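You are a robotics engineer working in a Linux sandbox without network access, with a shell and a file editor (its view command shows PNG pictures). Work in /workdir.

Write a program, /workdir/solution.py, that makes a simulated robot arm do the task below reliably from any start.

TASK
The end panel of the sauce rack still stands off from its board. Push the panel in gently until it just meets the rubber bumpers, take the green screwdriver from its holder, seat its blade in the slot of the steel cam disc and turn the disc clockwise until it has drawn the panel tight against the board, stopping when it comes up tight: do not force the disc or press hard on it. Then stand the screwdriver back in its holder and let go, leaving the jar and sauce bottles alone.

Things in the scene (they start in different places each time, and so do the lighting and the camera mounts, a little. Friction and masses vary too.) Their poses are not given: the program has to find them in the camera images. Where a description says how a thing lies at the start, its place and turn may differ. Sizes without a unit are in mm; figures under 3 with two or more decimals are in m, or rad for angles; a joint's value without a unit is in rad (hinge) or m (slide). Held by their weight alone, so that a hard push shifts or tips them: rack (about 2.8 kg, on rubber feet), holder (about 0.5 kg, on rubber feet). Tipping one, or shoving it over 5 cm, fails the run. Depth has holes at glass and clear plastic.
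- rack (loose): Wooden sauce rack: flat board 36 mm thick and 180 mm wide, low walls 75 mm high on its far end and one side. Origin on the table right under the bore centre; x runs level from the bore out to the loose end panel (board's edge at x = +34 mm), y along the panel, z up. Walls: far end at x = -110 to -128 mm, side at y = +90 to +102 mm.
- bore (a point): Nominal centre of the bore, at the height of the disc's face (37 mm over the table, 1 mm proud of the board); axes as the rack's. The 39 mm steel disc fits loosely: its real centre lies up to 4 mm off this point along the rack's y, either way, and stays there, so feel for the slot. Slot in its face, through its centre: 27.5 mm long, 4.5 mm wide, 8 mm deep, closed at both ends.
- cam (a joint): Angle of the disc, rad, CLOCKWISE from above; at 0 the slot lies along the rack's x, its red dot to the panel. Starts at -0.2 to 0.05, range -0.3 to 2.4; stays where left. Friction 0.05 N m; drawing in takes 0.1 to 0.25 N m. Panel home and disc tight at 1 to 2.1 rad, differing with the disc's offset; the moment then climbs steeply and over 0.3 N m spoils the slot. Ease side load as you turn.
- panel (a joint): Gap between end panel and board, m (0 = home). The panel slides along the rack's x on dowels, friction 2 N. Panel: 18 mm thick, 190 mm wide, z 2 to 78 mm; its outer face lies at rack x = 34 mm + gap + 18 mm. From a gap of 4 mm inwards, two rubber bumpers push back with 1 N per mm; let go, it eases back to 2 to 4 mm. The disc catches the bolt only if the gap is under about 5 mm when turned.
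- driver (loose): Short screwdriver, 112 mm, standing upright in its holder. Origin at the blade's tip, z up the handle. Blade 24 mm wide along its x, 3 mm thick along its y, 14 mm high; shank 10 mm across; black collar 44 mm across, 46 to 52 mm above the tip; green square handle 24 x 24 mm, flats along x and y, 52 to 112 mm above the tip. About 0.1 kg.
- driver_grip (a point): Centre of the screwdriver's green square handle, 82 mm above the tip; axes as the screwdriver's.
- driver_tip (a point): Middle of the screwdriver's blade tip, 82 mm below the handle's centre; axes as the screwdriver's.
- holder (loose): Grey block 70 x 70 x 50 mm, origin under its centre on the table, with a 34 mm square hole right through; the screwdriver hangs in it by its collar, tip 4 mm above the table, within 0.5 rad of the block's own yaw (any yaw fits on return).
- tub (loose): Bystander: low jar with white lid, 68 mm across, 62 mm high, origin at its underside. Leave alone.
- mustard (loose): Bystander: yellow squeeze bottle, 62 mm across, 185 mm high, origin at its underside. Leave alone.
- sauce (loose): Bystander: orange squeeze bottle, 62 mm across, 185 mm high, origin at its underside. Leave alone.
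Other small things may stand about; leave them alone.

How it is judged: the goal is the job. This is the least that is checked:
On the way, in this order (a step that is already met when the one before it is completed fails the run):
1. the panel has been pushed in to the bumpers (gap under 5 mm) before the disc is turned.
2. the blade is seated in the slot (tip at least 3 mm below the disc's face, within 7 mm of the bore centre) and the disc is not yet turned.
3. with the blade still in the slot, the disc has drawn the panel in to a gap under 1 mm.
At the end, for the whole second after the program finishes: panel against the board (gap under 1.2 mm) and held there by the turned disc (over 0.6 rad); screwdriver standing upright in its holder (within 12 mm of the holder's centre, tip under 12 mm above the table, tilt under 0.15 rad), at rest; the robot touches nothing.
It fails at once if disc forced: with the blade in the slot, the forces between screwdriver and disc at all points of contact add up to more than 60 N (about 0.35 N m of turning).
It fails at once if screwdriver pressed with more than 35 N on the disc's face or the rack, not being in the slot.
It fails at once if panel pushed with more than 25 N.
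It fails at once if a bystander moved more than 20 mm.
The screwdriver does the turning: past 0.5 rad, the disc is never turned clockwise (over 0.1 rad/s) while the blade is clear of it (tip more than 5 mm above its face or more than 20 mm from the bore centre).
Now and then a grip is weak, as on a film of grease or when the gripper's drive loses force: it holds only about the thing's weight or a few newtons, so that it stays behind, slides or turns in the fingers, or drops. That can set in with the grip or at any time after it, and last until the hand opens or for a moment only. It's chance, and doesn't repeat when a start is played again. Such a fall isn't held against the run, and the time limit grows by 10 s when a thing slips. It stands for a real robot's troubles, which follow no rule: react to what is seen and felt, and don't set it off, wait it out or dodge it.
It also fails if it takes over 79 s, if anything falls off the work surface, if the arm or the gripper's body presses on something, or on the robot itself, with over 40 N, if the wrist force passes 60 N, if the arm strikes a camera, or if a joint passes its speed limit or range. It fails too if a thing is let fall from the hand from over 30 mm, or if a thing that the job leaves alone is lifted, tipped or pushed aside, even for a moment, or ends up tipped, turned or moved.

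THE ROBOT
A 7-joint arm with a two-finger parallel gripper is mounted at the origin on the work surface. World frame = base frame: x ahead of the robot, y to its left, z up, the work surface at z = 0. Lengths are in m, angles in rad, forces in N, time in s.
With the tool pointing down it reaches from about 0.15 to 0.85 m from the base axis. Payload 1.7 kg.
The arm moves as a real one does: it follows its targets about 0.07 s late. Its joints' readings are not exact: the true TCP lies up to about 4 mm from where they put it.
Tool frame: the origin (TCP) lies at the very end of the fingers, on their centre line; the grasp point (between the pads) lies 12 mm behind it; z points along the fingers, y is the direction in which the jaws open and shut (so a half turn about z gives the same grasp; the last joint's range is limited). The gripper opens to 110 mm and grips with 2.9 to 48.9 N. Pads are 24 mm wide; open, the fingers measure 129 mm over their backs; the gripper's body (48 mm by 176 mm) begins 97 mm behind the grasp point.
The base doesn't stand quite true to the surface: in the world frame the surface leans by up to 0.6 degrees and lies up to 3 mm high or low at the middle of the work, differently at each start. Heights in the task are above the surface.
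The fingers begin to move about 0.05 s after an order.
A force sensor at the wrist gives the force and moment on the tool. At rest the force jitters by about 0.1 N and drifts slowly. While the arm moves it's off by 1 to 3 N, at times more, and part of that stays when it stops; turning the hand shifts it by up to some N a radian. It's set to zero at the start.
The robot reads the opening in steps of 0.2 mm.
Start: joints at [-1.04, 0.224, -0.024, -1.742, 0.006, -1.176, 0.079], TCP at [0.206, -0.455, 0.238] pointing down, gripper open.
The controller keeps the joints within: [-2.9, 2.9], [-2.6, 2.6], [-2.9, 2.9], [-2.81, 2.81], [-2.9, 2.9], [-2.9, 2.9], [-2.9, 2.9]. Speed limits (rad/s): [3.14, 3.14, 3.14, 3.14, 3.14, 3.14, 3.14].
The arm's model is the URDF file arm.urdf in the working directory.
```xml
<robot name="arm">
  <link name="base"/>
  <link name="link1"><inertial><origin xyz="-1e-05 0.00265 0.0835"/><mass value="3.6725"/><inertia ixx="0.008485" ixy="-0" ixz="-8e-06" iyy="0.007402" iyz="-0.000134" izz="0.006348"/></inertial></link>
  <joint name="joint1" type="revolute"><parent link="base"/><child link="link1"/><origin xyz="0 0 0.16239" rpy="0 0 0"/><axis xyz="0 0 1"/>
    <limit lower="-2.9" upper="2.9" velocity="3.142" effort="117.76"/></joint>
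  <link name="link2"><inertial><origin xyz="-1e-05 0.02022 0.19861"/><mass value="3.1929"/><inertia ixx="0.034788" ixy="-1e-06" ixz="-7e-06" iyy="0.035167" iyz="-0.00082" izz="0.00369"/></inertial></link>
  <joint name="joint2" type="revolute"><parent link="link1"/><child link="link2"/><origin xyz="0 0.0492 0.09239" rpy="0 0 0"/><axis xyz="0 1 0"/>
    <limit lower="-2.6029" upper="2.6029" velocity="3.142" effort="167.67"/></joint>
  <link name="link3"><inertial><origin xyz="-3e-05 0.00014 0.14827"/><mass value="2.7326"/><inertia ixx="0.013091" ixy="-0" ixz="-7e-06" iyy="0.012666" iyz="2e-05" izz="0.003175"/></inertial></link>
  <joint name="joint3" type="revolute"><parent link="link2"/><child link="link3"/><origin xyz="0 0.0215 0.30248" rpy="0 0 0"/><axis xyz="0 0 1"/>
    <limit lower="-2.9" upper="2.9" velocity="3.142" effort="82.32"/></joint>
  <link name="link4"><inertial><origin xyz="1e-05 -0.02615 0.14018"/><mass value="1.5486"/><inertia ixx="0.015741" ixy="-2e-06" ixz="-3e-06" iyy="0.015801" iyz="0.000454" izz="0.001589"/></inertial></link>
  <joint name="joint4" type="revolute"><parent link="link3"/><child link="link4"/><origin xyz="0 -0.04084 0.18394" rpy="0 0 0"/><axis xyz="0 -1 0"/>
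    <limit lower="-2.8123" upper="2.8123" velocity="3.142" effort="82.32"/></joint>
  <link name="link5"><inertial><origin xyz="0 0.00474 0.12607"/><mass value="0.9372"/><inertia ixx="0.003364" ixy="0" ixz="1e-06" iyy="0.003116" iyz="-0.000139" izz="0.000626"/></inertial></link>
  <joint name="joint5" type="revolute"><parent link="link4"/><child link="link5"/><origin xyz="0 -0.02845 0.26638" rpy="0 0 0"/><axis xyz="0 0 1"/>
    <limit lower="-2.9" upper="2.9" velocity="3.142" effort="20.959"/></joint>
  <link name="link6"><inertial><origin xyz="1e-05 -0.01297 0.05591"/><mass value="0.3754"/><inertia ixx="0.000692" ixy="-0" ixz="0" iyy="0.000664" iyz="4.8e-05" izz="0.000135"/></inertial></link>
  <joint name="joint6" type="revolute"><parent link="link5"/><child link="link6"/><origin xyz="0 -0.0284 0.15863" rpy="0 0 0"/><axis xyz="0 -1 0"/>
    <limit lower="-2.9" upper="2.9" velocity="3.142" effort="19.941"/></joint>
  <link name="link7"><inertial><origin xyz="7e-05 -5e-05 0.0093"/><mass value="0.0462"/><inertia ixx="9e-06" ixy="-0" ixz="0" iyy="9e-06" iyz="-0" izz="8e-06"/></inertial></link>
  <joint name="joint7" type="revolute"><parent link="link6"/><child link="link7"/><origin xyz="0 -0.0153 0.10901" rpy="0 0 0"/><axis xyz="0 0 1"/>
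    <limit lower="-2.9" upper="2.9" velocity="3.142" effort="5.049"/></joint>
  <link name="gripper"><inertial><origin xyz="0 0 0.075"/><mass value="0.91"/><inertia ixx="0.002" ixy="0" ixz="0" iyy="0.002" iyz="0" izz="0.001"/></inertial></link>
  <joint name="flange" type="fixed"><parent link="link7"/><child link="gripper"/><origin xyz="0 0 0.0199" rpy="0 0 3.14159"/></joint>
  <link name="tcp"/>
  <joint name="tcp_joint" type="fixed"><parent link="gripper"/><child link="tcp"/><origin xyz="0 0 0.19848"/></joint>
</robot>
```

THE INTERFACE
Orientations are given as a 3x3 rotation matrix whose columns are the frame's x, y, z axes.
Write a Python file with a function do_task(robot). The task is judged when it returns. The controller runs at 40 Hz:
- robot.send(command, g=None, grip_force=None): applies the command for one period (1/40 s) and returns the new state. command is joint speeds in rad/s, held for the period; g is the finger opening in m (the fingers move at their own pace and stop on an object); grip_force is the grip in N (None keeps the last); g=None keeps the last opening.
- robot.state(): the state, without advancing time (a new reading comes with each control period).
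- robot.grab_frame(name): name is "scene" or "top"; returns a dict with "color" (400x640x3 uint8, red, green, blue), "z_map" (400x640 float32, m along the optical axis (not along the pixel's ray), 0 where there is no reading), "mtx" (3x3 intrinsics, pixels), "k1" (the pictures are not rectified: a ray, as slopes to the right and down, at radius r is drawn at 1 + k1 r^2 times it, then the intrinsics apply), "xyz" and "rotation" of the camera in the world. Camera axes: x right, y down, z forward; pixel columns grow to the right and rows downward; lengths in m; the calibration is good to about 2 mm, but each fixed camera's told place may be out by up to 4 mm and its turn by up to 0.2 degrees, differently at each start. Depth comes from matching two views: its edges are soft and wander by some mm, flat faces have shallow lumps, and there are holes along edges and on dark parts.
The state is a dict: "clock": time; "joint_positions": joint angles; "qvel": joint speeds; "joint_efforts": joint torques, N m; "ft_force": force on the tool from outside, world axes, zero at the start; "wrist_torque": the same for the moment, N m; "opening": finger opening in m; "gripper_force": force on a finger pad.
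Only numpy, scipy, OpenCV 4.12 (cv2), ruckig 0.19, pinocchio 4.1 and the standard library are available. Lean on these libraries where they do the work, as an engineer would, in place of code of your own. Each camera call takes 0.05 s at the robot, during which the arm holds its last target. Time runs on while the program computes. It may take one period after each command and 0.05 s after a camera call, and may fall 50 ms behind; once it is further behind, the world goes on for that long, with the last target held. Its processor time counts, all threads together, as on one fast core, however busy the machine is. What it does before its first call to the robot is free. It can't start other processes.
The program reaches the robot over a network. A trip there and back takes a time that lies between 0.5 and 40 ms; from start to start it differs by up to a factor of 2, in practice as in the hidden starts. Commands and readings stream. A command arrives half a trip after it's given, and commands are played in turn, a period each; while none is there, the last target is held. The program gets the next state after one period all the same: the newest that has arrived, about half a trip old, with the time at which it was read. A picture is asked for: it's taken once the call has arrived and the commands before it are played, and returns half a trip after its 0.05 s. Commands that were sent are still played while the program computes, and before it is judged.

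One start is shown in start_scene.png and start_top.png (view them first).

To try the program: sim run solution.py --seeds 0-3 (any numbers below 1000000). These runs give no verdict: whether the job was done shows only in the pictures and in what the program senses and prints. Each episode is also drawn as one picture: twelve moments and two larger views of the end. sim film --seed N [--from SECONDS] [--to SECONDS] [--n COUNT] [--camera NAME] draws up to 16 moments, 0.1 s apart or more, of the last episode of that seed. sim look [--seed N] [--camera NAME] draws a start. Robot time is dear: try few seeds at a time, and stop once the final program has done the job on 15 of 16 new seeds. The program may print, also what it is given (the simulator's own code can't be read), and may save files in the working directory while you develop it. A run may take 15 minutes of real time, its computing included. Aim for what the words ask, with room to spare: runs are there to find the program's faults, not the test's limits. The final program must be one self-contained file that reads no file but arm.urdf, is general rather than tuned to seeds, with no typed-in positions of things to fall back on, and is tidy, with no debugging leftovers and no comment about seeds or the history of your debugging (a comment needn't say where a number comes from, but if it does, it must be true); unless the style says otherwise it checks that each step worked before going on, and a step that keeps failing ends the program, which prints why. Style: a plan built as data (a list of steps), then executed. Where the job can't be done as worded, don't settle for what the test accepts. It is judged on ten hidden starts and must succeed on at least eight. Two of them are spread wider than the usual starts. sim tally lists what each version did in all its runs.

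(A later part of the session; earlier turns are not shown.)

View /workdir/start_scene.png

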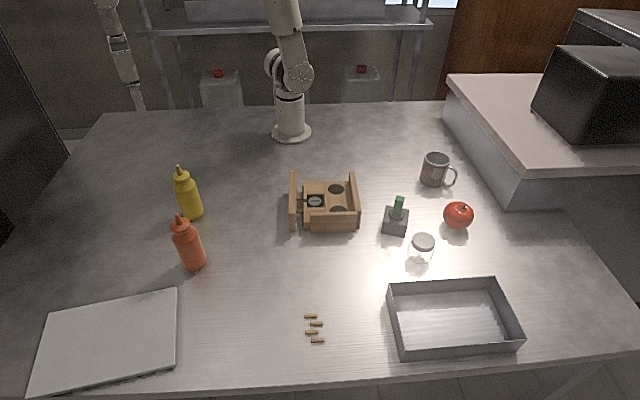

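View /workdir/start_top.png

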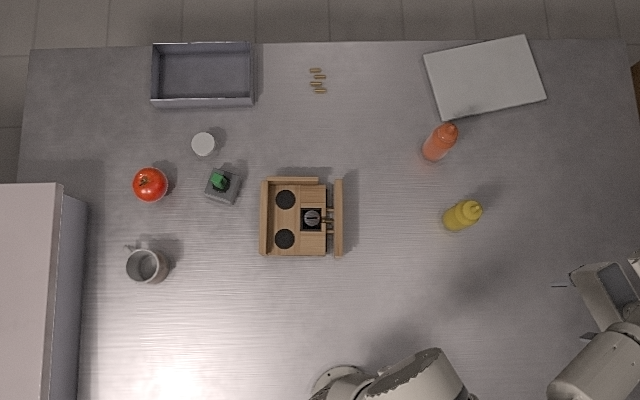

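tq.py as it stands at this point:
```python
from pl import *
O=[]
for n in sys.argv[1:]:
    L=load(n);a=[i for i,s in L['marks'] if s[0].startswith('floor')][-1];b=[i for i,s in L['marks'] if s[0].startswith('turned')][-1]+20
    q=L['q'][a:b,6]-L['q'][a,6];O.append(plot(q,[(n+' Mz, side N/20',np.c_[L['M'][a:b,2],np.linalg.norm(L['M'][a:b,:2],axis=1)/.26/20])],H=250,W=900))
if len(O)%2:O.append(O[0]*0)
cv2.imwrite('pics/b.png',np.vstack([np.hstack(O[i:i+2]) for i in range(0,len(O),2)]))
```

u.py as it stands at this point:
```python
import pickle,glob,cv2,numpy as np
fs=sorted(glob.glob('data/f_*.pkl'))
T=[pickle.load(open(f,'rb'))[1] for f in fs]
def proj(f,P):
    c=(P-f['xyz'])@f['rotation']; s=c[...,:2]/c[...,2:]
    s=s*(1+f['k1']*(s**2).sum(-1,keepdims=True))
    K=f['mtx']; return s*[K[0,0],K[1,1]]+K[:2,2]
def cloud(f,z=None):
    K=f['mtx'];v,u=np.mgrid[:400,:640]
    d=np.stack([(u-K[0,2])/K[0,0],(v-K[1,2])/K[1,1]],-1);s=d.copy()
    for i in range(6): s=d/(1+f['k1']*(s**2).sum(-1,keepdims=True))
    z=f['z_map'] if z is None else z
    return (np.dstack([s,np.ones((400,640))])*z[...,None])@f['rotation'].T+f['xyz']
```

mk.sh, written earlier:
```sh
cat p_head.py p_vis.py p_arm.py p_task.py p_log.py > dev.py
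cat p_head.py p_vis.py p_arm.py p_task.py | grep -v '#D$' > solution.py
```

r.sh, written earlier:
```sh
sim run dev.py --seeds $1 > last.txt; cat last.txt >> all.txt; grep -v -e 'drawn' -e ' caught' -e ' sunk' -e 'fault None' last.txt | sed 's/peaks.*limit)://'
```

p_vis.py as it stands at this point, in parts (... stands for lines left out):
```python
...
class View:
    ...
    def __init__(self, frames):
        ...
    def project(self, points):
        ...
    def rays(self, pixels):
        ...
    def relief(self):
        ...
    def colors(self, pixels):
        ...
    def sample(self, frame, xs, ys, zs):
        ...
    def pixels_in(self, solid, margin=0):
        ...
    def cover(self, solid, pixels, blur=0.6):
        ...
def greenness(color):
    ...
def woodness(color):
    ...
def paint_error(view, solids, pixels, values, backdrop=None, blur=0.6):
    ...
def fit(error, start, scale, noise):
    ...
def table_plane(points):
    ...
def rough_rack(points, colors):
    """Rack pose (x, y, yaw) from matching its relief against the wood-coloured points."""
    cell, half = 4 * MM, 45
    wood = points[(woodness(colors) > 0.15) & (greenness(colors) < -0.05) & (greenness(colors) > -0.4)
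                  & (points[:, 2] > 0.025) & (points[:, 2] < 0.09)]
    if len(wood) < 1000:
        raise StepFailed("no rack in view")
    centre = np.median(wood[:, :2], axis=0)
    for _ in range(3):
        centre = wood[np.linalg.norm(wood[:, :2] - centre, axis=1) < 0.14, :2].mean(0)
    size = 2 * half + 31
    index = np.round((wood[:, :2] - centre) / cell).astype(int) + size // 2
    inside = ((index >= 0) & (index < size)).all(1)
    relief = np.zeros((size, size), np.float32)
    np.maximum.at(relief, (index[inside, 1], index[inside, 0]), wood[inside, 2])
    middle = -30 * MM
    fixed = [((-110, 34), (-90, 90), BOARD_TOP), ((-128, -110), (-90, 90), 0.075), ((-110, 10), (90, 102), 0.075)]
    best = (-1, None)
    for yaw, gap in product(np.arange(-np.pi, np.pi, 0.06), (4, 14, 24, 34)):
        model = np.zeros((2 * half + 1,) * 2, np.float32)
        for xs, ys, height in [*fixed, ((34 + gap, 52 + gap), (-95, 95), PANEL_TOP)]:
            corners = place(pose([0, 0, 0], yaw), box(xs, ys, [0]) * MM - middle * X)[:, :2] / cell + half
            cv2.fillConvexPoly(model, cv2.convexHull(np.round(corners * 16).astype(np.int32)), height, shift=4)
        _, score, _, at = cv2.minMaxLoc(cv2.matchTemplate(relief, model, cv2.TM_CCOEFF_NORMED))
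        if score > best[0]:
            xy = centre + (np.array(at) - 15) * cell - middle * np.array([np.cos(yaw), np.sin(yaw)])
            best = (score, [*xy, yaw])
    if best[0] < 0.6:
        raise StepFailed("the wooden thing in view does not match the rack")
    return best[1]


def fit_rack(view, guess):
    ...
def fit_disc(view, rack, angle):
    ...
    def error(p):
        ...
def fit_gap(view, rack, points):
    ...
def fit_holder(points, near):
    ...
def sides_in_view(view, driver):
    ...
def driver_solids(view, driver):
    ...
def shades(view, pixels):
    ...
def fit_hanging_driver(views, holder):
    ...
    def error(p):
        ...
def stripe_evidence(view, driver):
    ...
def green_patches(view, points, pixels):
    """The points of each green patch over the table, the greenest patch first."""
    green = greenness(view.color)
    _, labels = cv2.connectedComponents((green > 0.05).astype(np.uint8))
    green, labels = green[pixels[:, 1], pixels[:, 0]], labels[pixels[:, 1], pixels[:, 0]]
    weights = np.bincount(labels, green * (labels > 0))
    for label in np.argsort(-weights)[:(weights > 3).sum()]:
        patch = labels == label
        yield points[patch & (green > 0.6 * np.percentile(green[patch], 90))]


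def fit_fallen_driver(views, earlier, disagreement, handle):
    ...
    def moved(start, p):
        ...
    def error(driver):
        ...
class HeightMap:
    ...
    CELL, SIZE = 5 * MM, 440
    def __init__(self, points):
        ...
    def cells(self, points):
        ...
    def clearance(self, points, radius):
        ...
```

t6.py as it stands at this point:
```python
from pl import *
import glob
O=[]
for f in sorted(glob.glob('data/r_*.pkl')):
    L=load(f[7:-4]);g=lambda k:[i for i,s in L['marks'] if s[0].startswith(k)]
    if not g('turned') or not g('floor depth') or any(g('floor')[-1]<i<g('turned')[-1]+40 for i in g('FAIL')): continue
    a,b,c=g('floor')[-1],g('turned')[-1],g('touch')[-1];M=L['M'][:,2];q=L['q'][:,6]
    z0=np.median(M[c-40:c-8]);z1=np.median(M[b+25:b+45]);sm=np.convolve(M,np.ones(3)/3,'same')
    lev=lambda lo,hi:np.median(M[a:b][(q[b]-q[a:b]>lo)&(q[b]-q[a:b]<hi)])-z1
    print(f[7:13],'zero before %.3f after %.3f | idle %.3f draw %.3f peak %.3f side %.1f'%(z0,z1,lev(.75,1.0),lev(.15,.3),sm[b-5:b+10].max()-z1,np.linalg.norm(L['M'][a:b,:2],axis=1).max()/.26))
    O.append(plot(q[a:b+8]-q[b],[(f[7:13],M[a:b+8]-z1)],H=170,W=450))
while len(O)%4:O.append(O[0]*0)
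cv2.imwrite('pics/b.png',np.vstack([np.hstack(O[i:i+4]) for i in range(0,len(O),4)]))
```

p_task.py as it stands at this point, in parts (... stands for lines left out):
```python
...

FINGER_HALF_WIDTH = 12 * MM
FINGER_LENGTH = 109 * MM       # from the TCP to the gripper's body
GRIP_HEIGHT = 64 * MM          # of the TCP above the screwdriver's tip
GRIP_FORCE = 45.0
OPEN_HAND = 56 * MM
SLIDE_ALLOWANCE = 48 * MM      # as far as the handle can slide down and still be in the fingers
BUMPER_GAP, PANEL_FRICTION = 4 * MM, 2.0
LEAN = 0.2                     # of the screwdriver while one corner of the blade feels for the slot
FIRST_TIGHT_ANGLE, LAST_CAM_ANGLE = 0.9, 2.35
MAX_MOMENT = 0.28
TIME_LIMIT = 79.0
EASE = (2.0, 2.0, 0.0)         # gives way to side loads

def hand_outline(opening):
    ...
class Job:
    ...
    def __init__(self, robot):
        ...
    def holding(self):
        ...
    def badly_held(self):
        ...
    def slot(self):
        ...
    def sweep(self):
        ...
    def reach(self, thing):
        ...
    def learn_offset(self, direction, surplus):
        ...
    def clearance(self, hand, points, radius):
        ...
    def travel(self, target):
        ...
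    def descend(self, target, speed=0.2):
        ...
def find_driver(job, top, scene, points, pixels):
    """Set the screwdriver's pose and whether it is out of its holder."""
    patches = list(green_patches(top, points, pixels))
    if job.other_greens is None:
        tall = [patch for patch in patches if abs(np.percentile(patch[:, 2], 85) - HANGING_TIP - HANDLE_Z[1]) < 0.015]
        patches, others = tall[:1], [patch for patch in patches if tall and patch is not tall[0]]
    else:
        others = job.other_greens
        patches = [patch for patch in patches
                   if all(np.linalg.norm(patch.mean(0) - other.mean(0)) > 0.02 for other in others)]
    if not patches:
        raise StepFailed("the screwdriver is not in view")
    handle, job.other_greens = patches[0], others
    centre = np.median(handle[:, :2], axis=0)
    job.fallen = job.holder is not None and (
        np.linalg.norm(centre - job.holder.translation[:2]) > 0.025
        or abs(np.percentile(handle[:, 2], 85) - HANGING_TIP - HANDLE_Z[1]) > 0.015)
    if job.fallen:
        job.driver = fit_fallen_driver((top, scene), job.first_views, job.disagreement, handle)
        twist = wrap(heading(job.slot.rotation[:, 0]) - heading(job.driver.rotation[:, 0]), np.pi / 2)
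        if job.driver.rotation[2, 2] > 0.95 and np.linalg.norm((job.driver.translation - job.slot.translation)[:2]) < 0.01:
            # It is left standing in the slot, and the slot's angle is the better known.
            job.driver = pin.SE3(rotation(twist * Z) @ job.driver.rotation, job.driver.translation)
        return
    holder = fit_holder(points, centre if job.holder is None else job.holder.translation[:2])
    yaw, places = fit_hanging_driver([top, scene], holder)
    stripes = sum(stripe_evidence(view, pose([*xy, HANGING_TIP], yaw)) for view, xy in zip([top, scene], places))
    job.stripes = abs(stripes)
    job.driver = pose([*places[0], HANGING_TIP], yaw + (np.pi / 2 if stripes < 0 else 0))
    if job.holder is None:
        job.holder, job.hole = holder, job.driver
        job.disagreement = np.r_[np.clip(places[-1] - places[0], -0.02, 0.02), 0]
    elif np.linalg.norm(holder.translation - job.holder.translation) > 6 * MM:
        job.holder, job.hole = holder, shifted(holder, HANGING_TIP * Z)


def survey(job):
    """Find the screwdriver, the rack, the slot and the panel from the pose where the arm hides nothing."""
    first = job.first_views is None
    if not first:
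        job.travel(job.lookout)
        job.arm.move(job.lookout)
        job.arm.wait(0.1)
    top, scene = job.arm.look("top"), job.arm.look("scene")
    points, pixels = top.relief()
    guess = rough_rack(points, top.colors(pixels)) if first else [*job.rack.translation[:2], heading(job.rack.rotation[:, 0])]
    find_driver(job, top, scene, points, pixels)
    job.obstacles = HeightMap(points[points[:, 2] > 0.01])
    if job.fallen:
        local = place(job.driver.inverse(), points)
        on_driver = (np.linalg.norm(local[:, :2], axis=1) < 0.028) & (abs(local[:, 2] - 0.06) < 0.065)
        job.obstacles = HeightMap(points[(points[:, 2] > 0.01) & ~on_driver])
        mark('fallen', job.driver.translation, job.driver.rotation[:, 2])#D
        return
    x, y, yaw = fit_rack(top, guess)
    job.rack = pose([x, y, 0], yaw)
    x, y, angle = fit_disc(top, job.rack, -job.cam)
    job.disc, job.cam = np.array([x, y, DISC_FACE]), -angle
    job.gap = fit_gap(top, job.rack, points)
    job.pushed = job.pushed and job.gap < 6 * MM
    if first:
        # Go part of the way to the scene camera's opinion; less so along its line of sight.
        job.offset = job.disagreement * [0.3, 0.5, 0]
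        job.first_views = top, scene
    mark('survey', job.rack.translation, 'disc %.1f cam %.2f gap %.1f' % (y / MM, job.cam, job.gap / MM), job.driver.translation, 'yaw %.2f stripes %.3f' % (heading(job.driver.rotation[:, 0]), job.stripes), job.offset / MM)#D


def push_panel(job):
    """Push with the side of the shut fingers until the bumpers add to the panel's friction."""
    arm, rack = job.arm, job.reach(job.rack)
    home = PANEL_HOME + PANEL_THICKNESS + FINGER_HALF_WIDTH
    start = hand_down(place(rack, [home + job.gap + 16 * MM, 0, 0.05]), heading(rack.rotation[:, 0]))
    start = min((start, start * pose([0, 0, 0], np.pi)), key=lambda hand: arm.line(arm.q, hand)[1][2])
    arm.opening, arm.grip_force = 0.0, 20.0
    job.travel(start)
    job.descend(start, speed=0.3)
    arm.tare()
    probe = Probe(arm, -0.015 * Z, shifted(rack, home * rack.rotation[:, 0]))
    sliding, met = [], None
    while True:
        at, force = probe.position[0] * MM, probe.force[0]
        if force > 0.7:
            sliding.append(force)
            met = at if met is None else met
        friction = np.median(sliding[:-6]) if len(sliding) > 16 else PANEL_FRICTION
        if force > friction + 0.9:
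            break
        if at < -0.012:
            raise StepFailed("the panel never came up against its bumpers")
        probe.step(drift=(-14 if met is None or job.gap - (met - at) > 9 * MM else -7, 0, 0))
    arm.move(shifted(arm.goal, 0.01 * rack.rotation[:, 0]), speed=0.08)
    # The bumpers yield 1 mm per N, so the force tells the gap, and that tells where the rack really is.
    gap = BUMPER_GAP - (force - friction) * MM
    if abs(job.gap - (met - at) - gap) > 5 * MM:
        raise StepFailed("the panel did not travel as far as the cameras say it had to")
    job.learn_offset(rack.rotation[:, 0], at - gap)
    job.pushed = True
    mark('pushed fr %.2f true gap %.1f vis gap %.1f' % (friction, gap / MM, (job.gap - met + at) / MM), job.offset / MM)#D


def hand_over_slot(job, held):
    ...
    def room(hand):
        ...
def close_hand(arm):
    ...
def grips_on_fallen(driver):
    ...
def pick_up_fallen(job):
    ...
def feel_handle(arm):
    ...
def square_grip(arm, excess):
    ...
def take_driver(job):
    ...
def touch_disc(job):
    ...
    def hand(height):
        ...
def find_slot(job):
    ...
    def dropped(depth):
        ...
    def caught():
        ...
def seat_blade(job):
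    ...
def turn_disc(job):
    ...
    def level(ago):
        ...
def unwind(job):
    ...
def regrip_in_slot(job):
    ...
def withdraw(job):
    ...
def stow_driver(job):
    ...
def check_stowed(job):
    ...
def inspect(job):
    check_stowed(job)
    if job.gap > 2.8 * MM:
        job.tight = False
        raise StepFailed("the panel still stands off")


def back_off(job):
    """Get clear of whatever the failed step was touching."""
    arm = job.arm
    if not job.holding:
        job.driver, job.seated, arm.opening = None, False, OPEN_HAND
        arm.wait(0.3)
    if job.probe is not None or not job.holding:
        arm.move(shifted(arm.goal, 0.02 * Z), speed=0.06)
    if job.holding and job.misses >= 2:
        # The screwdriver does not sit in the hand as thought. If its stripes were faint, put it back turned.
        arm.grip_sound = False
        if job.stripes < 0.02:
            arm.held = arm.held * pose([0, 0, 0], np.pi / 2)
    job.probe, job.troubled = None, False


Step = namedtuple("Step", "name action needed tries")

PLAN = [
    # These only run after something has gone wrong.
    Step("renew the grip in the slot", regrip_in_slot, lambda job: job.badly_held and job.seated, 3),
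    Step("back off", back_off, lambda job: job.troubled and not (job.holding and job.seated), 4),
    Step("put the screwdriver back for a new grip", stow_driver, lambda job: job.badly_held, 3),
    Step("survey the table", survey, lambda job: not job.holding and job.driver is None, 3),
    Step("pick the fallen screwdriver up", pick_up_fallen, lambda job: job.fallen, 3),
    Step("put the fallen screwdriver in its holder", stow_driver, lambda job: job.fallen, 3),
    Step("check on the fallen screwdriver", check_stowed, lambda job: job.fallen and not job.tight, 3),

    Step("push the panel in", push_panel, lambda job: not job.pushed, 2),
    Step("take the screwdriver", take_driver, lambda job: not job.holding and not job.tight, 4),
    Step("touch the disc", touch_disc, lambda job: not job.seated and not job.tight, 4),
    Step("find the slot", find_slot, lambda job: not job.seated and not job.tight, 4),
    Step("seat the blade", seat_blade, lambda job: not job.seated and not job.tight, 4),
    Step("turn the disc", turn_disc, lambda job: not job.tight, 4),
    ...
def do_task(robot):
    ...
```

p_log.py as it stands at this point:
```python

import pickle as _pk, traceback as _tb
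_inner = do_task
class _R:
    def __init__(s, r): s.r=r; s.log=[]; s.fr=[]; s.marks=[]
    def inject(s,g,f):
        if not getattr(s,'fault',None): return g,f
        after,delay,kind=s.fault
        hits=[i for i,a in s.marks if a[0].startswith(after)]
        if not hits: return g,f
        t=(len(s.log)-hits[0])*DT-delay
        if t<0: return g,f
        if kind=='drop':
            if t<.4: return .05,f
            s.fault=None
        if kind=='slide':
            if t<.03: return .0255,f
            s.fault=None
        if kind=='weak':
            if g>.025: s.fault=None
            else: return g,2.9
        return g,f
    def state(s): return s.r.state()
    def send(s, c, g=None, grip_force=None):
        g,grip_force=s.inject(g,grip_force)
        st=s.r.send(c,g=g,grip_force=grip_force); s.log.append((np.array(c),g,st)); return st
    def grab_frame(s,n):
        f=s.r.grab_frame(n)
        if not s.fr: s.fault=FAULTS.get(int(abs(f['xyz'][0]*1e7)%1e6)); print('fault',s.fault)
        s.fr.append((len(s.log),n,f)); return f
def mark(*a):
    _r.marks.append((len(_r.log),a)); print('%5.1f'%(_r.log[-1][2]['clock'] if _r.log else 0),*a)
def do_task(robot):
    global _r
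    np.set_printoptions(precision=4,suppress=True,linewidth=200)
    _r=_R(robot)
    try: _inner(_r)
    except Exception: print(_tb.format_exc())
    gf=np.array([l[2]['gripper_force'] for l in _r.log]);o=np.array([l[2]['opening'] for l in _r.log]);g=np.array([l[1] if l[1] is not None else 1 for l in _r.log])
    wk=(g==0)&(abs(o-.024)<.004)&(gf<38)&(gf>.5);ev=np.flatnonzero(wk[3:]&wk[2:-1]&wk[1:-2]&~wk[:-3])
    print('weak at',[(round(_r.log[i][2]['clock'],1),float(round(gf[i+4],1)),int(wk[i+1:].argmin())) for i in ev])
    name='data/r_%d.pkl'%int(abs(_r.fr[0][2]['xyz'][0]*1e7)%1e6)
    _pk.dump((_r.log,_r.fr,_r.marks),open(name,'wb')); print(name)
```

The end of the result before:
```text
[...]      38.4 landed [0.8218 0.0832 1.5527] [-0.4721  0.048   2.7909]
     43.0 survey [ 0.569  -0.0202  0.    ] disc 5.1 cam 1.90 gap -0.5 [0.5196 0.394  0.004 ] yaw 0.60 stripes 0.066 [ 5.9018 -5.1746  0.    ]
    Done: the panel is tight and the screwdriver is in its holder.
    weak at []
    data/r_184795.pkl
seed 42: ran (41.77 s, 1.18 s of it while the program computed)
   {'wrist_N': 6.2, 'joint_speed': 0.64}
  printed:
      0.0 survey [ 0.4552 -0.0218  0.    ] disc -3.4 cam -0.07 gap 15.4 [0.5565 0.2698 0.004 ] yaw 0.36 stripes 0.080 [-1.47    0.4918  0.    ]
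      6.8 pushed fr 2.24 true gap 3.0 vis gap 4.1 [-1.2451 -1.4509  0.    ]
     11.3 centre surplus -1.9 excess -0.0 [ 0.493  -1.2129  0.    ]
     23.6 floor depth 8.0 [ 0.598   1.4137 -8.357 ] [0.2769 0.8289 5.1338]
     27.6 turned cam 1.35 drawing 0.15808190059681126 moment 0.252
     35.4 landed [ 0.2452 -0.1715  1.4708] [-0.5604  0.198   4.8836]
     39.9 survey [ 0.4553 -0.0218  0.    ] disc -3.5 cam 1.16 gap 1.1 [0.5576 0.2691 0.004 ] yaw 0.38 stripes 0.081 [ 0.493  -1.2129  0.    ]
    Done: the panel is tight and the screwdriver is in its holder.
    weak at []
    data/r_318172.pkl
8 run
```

```bash
cd /workdir; python3 tq.py 409730 384404 305136 318172; cat > t7.py <<'E'
exec(''.join(open(f).read() for f in('p_head.py','p_vis.py','p_arm.py','p_task.py')).replace('    if best[0] < 0.6:','    global SC;SC=(round(best[0],2),len(wood))\n    if best[0] < 0.6:'))
import glob,pickle
from u import T,fs
mark=lambda *a:None
class R:
    def __init__(s,t): s.t=t
    def state(s): return dict(joint_positions=np.array([-1.04, 0.224, -0.024, -1.742, 0.006, -1.176, 0.079]))
    def grab_frame(s,n): return s.t[n][0]
for f in glob.glob('data/r_*.pkl'):
    if f.replace('r_','f_') not in fs:
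        fr=pickle.load(open(f,'rb'))[1];T.append(dict(top=[fr[0][2]],scene=[fr[2][2]]));fs.append(f)
for t,f in zip(T,fs):
    j=Job(R(t));survey(j);top=j.first_views[0];P,px=top.relief();g=greenness(top.colors(px))
    loc=place(j.rack.inverse(),P);tall=(P[:,2]>.1)&(P[:,0]>.33)&(P[:,1]<-.1)
    col=top.colors(px);hs=[P[tall&(woodness(col)>.25)&m,2].max(initial=0) for m in(g>-.25,g<=-.25)]
    near=loc[tall&(abs(loc[:,1])<.12),0].min(initial=9)-.052-j.gap
    print(f[7:13],SC,'tablegreen %.3f %.3f'%(np.median(g),np.percentile(g[P[:,2]<.01],99.9)),len(j.other_greens),'bottles',np.round(hs,3),'near %.3f'%near)
arm=j.arm
for r in(.25,.3,.75,.8,.83):
    print(r,[arm.joints_at(hand_down([r*np.cos(a),r*np.sin(a),z],0)) is not None for a in(0,.7) for z in(.068,.16)])
E
OMP_NUM_THREADS=1 python3 t7.py
```

View /workdir/pics/b.png

```text
136809 (0.87, 5489) tablegreen -0.030 0.000 0 bottles [0.183 0.184] near 0.213
196584 (0.86, 5315) tablegreen -0.051 -0.041 0 bottles [0.183 0.181] near 0.187
232868 (0.85, 5276) tablegreen -0.041 0.000 0 bottles [0.182 0.184] near 0.207
242587 (0.85, 5099) tablegreen -0.038 -0.026 0 bottles [0.183 0.184] near 0.071
250961 (0.85, 5401) tablegreen -0.056 0.000 0 bottles [0.182 0.182] near 0.187
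271838 (0.88, 5626) tablegreen -0.042 -0.027 0 bottles [0.182 0.186] near 0.228
295248 (0.86, 5453) tablegreen -0.035 0.000 0 bottles [0.182 0.182] near 0.328
298022 (0.85, 5371) tablegreen -0.066 -0.045 0 bottles [0.181 0.181] near 0.310
309253 (0.86, 5213) tablegreen -0.021 -0.006 0 bottles [0.184 0.182] near 0.302
311249 (0.85, 5225) tablegreen -0.007 0.000 0 bottles [0.182 0.181] near 0.090
316069 (0.86, 5517) tablegreen -0.013 0.000 0 bottles [0.183 0.183] near 0.137
320439 (0.85, 5519) tablegreen -0.012 0.011 0 bottles [0.184 0.184] near 0.142
328679 (0.86, 5504) tablegreen -0.031 0.000 0 bottles [0.181 0.185] near 0.278
336672 (0.87, 5347) tablegreen -0.029 0.013 0 bottles [0.182 0.182] near 0.137
351861 (0.87, 5468) tablegreen -0.038 0.021 0 bottles [0.185 0.182] near 0.100
363741 (0.84, 5338) tablegreen -0.045 0.000 0 bottles [0.182 0.184] near 0.059
372255 (0.88, 5596) tablegreen -0.049 0.000 0 bottles [0.18  0.182] near 0.117
382324 (0.86, 5619) tablegreen -0.066 0.000 0 bottles [0.186 0.181] near 0.146
384404 (0.86, 5121) tablegreen -0.032 0.000 0 bottles [0.181 0.184] near 0.152
396850 (0.87, 5075) tablegreen -0.043 -0.007 0 bottles [0.185 0.18 ] near 0.258
460423 (0.84, 5566) tablegreen -0.032 0.000 0 bottles [0.182 0.183] near 0.094
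466515 (0.87, 5300) tablegreen -0.029 -0.016 0 bottles [0.183 0.184] near 0.086
468183 (0.89, 5417) tablegreen -0.025 0.000 0 bottles [0.181 0.185] near 0.220
470269 (0.84, 5122) tablegreen -0.021 -0.011 0 bottles [0.182 0.182] near 0.278
555134 (0.85, 5854) tablegreen -0.053 -0.018 0 bottles [0.185 0.182] near 0.121
571481 (0.89, 5553) tablegreen -0.007 0.008 0 bottles [0.182 0.184] near 0.197
574476 (0.88, 5672) tablegreen -0.013 0.000 0 bottles [0.184 0.183] near 0.059
613227 (0.85, 5325) tablegreen -0.030 0.000 0 bottles [0.183 0.187] near 0.234
623495 (0.88, 5434) tablegreen -0.012 0.016 0 bottles [0.186 0.183] near 0.101
635549 (0.88, 5802) tablegreen -0.059 0.000 0 bottles [0.18  0.184] near 0.254
659299 (0.88, 5376) tablegreen -0.035 0.000 0 bottles [0.182 0.18 ] near 0.156
675588 (0.86, 5834) tablegreen -0.041 -0.031 0 bottles [0.181 0.183] near 0.243
496254 (0.88, 5885) tablegreen -0.026 -0.007 0 bottles [0.182 0.185] near 0.139
305136 (0.84, 5562) tablegreen -0.031 -0.016 0 bottles [0.178 0.182] near 0.121
608937 (0.88, 5495) tablegreen -0.056 -0.011 0 bottles [0.184 0.184] near 0.180
225460 (0.87, 5658) tablegreen -0.029 0.000 0 bottles [0.181 0.182] near 0.259
575686 (0.88, 5504) tablegreen -0.036 0.000 0 bottles [0.179 0.183] near 0.145
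409730 (0.86, 5573) tablegreen -0.071 -0.040 0 bottles [0.183 0.181] near 0.186
362980 (0.87, 5293) tablegreen -0.023 0.000 0 bottles [0.181 0.183] near 0.195
184795 (0.86, 5496) tablegreen -0.062 -0.050 0 bottles [0.184 0.183] near 0.121
318172 (0.88, 5525) tablegreen -0.045 0.000 0 bottles [0.182 0.184] near 0.186
294305 (0.86, 5016) tablegreen -0.070 0.000 0 bottles [0.181 0.182] near 0.268
472932 (0.9, 5678) tablegreen -0.050 0.000 0 bottles [0.183 0.183] near 0.157
0.25 [True, True, True, True]
0.3 [True, True, True, True]
0.75 [True, True, True, True]
0.8 [True, True, True, True]
0.83 [True, True, True, True]
```

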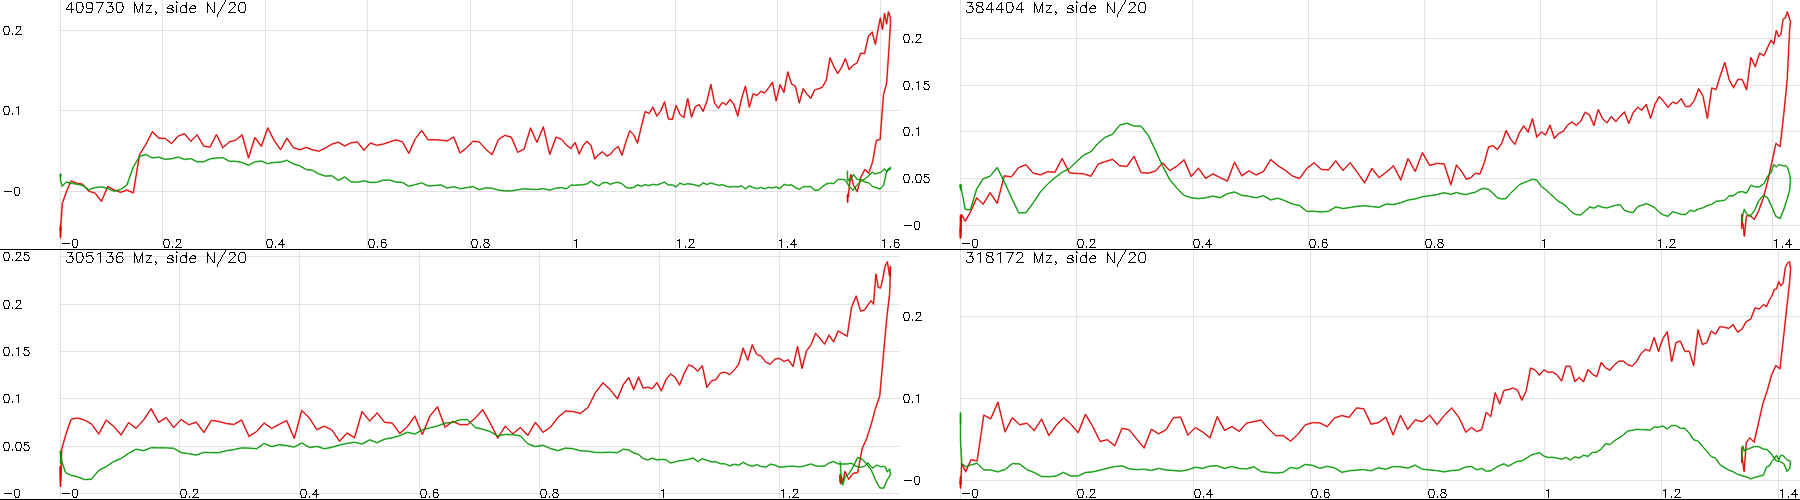

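```bash
cd /workdir; python3 - <<'E'
def rep(a,b):
    global s
    assert a in s,a
    s=s.replace(a,b)
def sub(a,b,new):
    global s
    i=s.index(a);j=s.index(b,i);s=s[:i]+new+s[j:]
s=open('p_task.py').read()
sub("def push_panel","    arm.opening, arm.grip_force = 0.0, 20.0",'''def push_start(job):
    """The hand pose just outside the panel: at its middle, unless a place to one side has more room behind it."""
    rack = job.reach(job.rack)
    behind = np.r_[box([FINGER_HALF_WIDTH], span(0.015), [0]), hand_outline(0)[1]]
    for room, standoff, y in product((0.025, 0.02, 0.015, 0.01), (16 * MM, 12 * MM), (0, 0.03, -0.03, 0.06, -0.06)):
        hand = rack * hand_down([PUSHED_HOME + job.gap + standoff, y, 0.055], 0)
        if job.clearance(hand, behind, room) > 0.005:
            mark('push room', room, standoff, y)#D
            return min((hand, hand * pose([0, 0, 0], np.pi)), key=lambda h: job.arm.line(job.arm.q, h)[1][2])
    raise StepFailed("there is no room for the fingers outside the panel")


def push_panel(job):
    """Push with the side of the shut fingers until the bumpers add to the panel's friction."""
    arm, rack, start = job.arm, job.reach(job.rack), push_start(job)
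''')
rep("shifted(rack, home * rack.rotation[:, 0])","rack * pose(PUSHED_HOME * X)")
rep("BUMPER_GAP, PANEL","PUSHED_HOME = PANEL_HOME + PANEL_THICKNESS + FINGER_HALF_WIDTH   # rack x of the TCP pushing a panel that is home\nBUMPER_GAP, PANEL")
rep('''        job.tight = False
        raise StepFailed("the panel still''','''        raise StepFailed("the panel still''')
rep("not job.holding and not job.tight, 4)","not job.holding and not job.tight, 6)")
rep("touch_disc, lambda job: not job.seated and not job.tight, 4)","touch_disc, lambda job: not job.seated and not job.tight, 5)")
rep("not job.pushed, 2)","not job.pushed, 3)")
rep("    job.pushed = job.pushed and job.gap < 6 * MM\n","    job.pushed = job.tight or job.pushed and job.gap < 6 * MM\n")
rep("    job.driver = pose([*places[0], HANGING_TIP], yaw + (np.pi / 2 if stripes < 0 else 0))\n","    job.driver = pose([*places[0], HANGING_TIP], yaw + (np.pi / 2 if stripes < 0 else 0))\n    if job.holder is None and _r.fault and _r.fault[2]=='yaw': job.driver = job.driver * pose([0, 0, 0], _r.fault[1])#D\n")
open('p_task.py','w').write(s)
s=open('p_vis.py').read()
rep("(green > 0.05)","(green > 0.035 + max(np.median(green), 0))");rep("(weights > 3)","(weights > 2)")
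open('p_vis.py','w').write(s)
s=open('p_log.py').read()
rep("        if kind=='slide':","""        if kind=='stay':
            if t<1.15: s.fake=True; return .03,f
            s.fault=None;s.fake=False;return 0.0,f
        if kind=='slide':""")
rep("if t<.03: return .0255,f\n","if t<.05: s.fake=True; return .0255,f\n            if t<.3: return g,f\n            s.fake=False\n")
rep("s.log.append((np.array(c),g,st))","st=dict(st,opening=.024,gripper_force=45.) if getattr(s,'fake',0) else st; s.log.append((np.array(c),g,st))")
open('p_log.py','w').write(s)
E
cat > faults.py <<'E'
FAULTS={574476:('x',.3,'yaw'),363741:('turned',.3,'stay'),250961:('centre',2.2,'drop'),309253:('centre',2.0,'slide'),466515:('x',-.35,'yaw'),460423:('caught',0,'weak')}
E
sh mk.sh; sh r.sh 17,24,15,18,19,20
```

```text
seed 17: ran (43.86 s, 1.22 s of it while the program computed)
   {'wrist_N': 6.57, 'joint_speed': 0.64}
  printed:
    fault ('x', 0.3, 'yaw')
      0.0 survey [ 0.5469 -0.0846  0.    ] disc -2.4 cam -0.11 gap 23.1 [0.3618 0.3134 0.004 ] yaw 0.63 stripes 0.059 [ 1.2848 -1.7077  0.    ]
      0.0 push room 0.025 0.016 0
      7.0 pushed fr 2.25 true gap 3.0 vis gap 4.3 [ 0.8076 -7.6528  0.    ]
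     11.6 centre surplus -9.4 excess 1.8 [11.0129 -7.7441  0.    ]
     12.7 square 1.8 -> 0.3
     24.8 floor depth 8.2 [ -1.5572  -2.8058 -10.9571] [0.0927 0.1654 4.6258]
     29.2 turned cam 1.48 drawing 0.12041673365630196 moment 0.219
     37.5 landed [ 0.302  -0.2803 -0.0575] [0.0311 0.0117 0.0585]
     41.9 survey [ 0.5469 -0.0846  0.    ] disc -2.4 cam 1.43 gap 1.4 [0.3625 0.3142 0.004 ] yaw 0.63 stripes 0.063 [10.2964 -8.2687  0.    ]
    Done: the panel is tight and the screwdriver is in its holder.
    weak at []
    data/r_574476.pkl
seed 24: ran (52.98 s, 1.84 s of it while the program computed)
   {'wrist_N': 6.44, 'joint_speed': 0.69}
  printed:
    fault ('turned', 0.3, 'stay')
      0.0 survey [ 0.5792 -0.085   0.    ] disc -3.4 cam -0.05 gap 21.3 [0.5301 0.2348 0.004 ] yaw 2.13 stripes 0.066 [ 0.5764 -2.0088  0.    ]
      0.0 push room 0.025 0.016 -0.03
      6.8 pushed fr 2.28 true gap 3.0 vis gap 3.8 [ 0.5577 -9.2044  0.    ]
     11.6 centre surplus 0.0 excess -0.2 [ 0.5577 -9.2044  0.    ]
     24.0 floor depth 8.1 [ -2.1336   1.9192 -10.2397] [0.206  0.5748 4.0553]
     27.9 turned cam 1.39 drawing 0.14146438493871172 moment 0.233
     29.6 FAIL
    Could not stand the screwdriver in its holder: the screwdriver has slipped out of the fingers.
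     32.8 fallen [ 0.5741 -0.0868  0.0266] [-0.0361  0.189   0.9813]
     32.8 pick [ 0.0361 -0.189  -0.9813] [ 0.572  -0.0824  0.0973] 0.046 0.0561900032812766
     46.7 landed [-0.0811 -0.6161 -0.2469] [0.3454 0.5698 3.6375]
     51.0 survey [ 0.5792 -0.085   0.    ] disc -2.9 cam 1.25 gap 0.9 [0.5238 0.231  0.004 ] yaw -0.98 stripes 0.062 [ 0.5577 -9.2044  0.    ]
    Done: the panel is tight and the screwdriver is in its holder.
    weak at []
    data/r_363741.pkl
seed 15: ran (76.02 s, 1.12 s of it while the program computed)
   {'wrist_N': 13.6, 'joint_speed': 0.7}
  printed:
    fault ('centre', 2.2, 'drop')
      0.0 survey [ 0.4768 -0.0537  0.    ] disc 0.8 cam -0.11 gap 21.4 [0.3804 0.2267 0.004 ] yaw -0.20 stripes 0.086 [ 0.9097 -0.8719  0.    ]
      0.0 push room 0.025 0.016 0
      6.9 pushed fr 2.21 true gap 3.0 vis gap 3.0 [-0.0485 -4.2994  0.    ]
     12.3 centre surplus 5.2 excess 0.7 [ 4.5475 -5.5549  0.    ]
     14.8 FAIL
     15.4 FAIL
    Could not put the screwdriver back for a new grip: the screwdriver has slipped out of the fingers.
     18.8 fallen [0.476  0.0199 0.0781] [ 0.7171 -0.6456 -0.2627]
     18.8 pick [-0.5984  0.5393 -0.5925] [ 0.5279 -0.0286  0.0534] 0.046 0.002806899877096411
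     30.6 landed [ 0.1858 -0.0217 42.3799] [0.0341 0.953  7.0043]
     31.5 landed [ 0.508  -9.1021 43.1142] [-1.6641  1.1938 10.5685]
     32.6 landed [ 0.3552  9.2041 41.1128] [0.3148 1.0138 5.7423]
     33.7 landed [  0.2742 -18.1078  43.6847] [-1.1036  0.2142  6.4892]
     37.1 landed [ 0.1458 17.8631 -0.229 ] [0.0606 0.5348 2.4378]
     41.6 survey [ 0.4768 -0.0537  0.    ] disc 0.8 cam -0.11 gap 2.8 [0.3814 0.2307 0.004 ] yaw 1.47 stripes 0.077 [ 4.2036 -5.4848  0.    ]
     47.5 centre surplus -3.8 excess 0.5 [ 4.2036 -5.4848  0.    ]
     59.6 floor depth 8.0 [ 0.6217 -0.1249 -9.1736] [0.1525 0.3438 5.3165]
     65.4 turned cam 1.89 drawing 0.10988322555121313 moment 0.214
     73.7 landed [ 0.0612 -0.3436  0.8086] [-0.1211  0.4484  3.1247]
    Done: the panel is tight and the screwdriver is in its holder.
    weak at []
    data/r_250961.pkl
seed 18: ran (62.16 s, 1.14 s of it while the program computed)
   {'wrist_N': 9.95, 'joint_speed': 0.74}
  printed:
    fault ('centre', 2.0, 'slide')
      0.0 survey [0.543  0.0932 0.    ] disc -0.1 cam -0.11 gap 14.4 [0.4346 0.3749 0.004 ] yaw 0.43 stripes 0.050 [1.1389 0.5726 0.    ]
      0.0 push room 0.025 0.016 0
      6.8 pushed fr 2.31 true gap 3.0 vis gap 3.8 [ 0.1442 -3.3167  0.    ]
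     12.7 centre surplus 1.3 excess -0.2 [ 1.5535 -3.5779  0.    ]
     17.8 FAIL
     25.3 landed [ 0.4698 -0.0467  0.412 ] [-0.3756  0.0417  2.7098]
     27.8 centre surplus 0.0 excess -0.0 [ 1.5535 -3.5779  0.    ]
     27.9 FAIL
    Could not take the screwdriver: the grip has gone weak.
     28.2 landed [ 1.4559  0.4326 -0.2881] [-0.4439 -0.0023  0.2557]
     30.6 centre surplus 0.9 excess -0.2 [ 1.5535 -3.5779  0.    ]
     41.8 floor depth 8.1 [-1.7463 -1.1145 -6.3926] [-0.2851  0.3738  3.3467]
     47.7 turned cam 1.94 drawing 0.12346103742461102 moment 0.227
     55.5 landed [0.8209 0.1493 1.312 ] [-0.4375  0.0242  4.0689]
     60.2 survey [0.543  0.0932 0.    ] disc -0.5 cam 1.79 gap 0.9 [0.4345 0.375  0.004 ] yaw 0.45 stripes 0.049 [ 1.5535 -3.5779  0.    ]
    Done: the panel is tight and the screwdriver is in its holder.
    weak at [(27.6, 4.8, 24)]
    data/r_309253.pkl
seed 19: ran (51.94 s, 1.0 s of it while the program computed)
   {'wrist_N': 6.39, 'joint_speed': 0.63}
  printed:
    fault ('x', -0.35, 'yaw')
      0.0 survey [ 0.4994 -0.0605  0.    ] disc 3.0 cam -0.07 gap 18.5 [0.5093 0.3021 0.004 ] yaw -0.39 stripes 0.048 [-1.8644 -0.4309  0.    ]
      0.0 push room 0.025 0.016 0
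      6.5 pushed fr 2.22 true gap 3.0 vis gap 3.1 [-3.372  -6.0838  0.    ]
     11.8 centre surplus 6.9 excess -0.2 [ 2.7492 -7.7883  0.    ]
     11.9 FAIL
    Could not take the screwdriver: the grip has gone weak.
     11.9 landed [0.7787 1.0943 1.0902] [-0.0743  0.4481  2.2924]
     14.1 centre surplus 0.0 excess -0.2 [ 2.7492 -7.7883  0.    ]
     14.2 FAIL
    Could not take the screwdriver: the grip has gone weak.
     14.4 landed [1.1321 1.2791 0.3968] [-0.5944 -0.2114  2.419 ]
     16.7 centre surplus 0.0 excess -0.2 [ 2.7492 -7.7883  0.    ]
     30.2 floor depth 8.0 [-0.7008  5.5727 -9.4908] [0.0753 0.2681 3.9001]
     36.4 turned cam 2.06 drawing 0.10377318487999183 moment 0.215
     45.6 landed [0.2142 0.4696 0.5491] [-0.4222 -0.296   4.0048]
     50.1 survey [ 0.4994 -0.0605  0.    ] disc 2.8 cam 1.95 gap 0.2 [0.5119 0.3021 0.004 ] yaw -0.38 stripes 0.078 [ 2.7492 -7.7883  0.    ]
    Done: the panel is tight and the screwdriver is in its holder.
    weak at [(11.7, 29.1, 8), (13.9, 31.8, 22)]
    data/r_466515.pkl
seed 20: ran (61.76 s, 0.95 s of it while the program computed)
   {'wrist_N': 6.47, 'joint_speed': 0.52}
  printed:
    fault ('caught', 0, 'weak')
      0.0 survey [ 0.5694 -0.0938  0.    ] disc -2.2 cam -0.10 gap 20.4 [0.4638 0.2987 0.004 ] yaw 0.95 stripes 0.080 [0.7115 0.0693 0.    ]
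      0.0 push room 0.025 0.016 0
      7.2 pushed fr 2.56 true gap 3.0 vis gap 4.1 [0.7053 0.4404 0.    ]
     11.9 centre surplus -2.2 excess -0.2 [3.3681 0.7826 0.    ]
     20.4 FAIL
    Could not find the slot: the grip has gone weak.
     27.9 landed [ 0.5496 -0.2203  1.6619] [-0.2277 -0.0591  2.4337]
     30.1 centre surplus 0.0 excess -0.2 [3.3681 0.7826 0.    ]
     42.3 floor depth 7.9 [-1.0428  2.8024 -4.4945] [0.0615 0.6449 3.61  ]
     47.3 turned cam 1.68 drawing 0.1173756879329152 moment 0.219
     55.4 landed [ 0.7483 -0.1359  0.4659] [-0.4852  0.2861  2.7639]
     59.9 survey [ 0.5693 -0.0938  0.    ] disc -2.2 cam 1.54 gap 0.9 [0.4649 0.2986 0.004 ] yaw 0.98 stripes 0.081 [3.3681 0.7826 0.    ]
    Done: the panel is tight and the screwdriver is in its holder.
    weak at [(20.3, 2.9, 306)]
    data/r_460423.pkl
6 run
```

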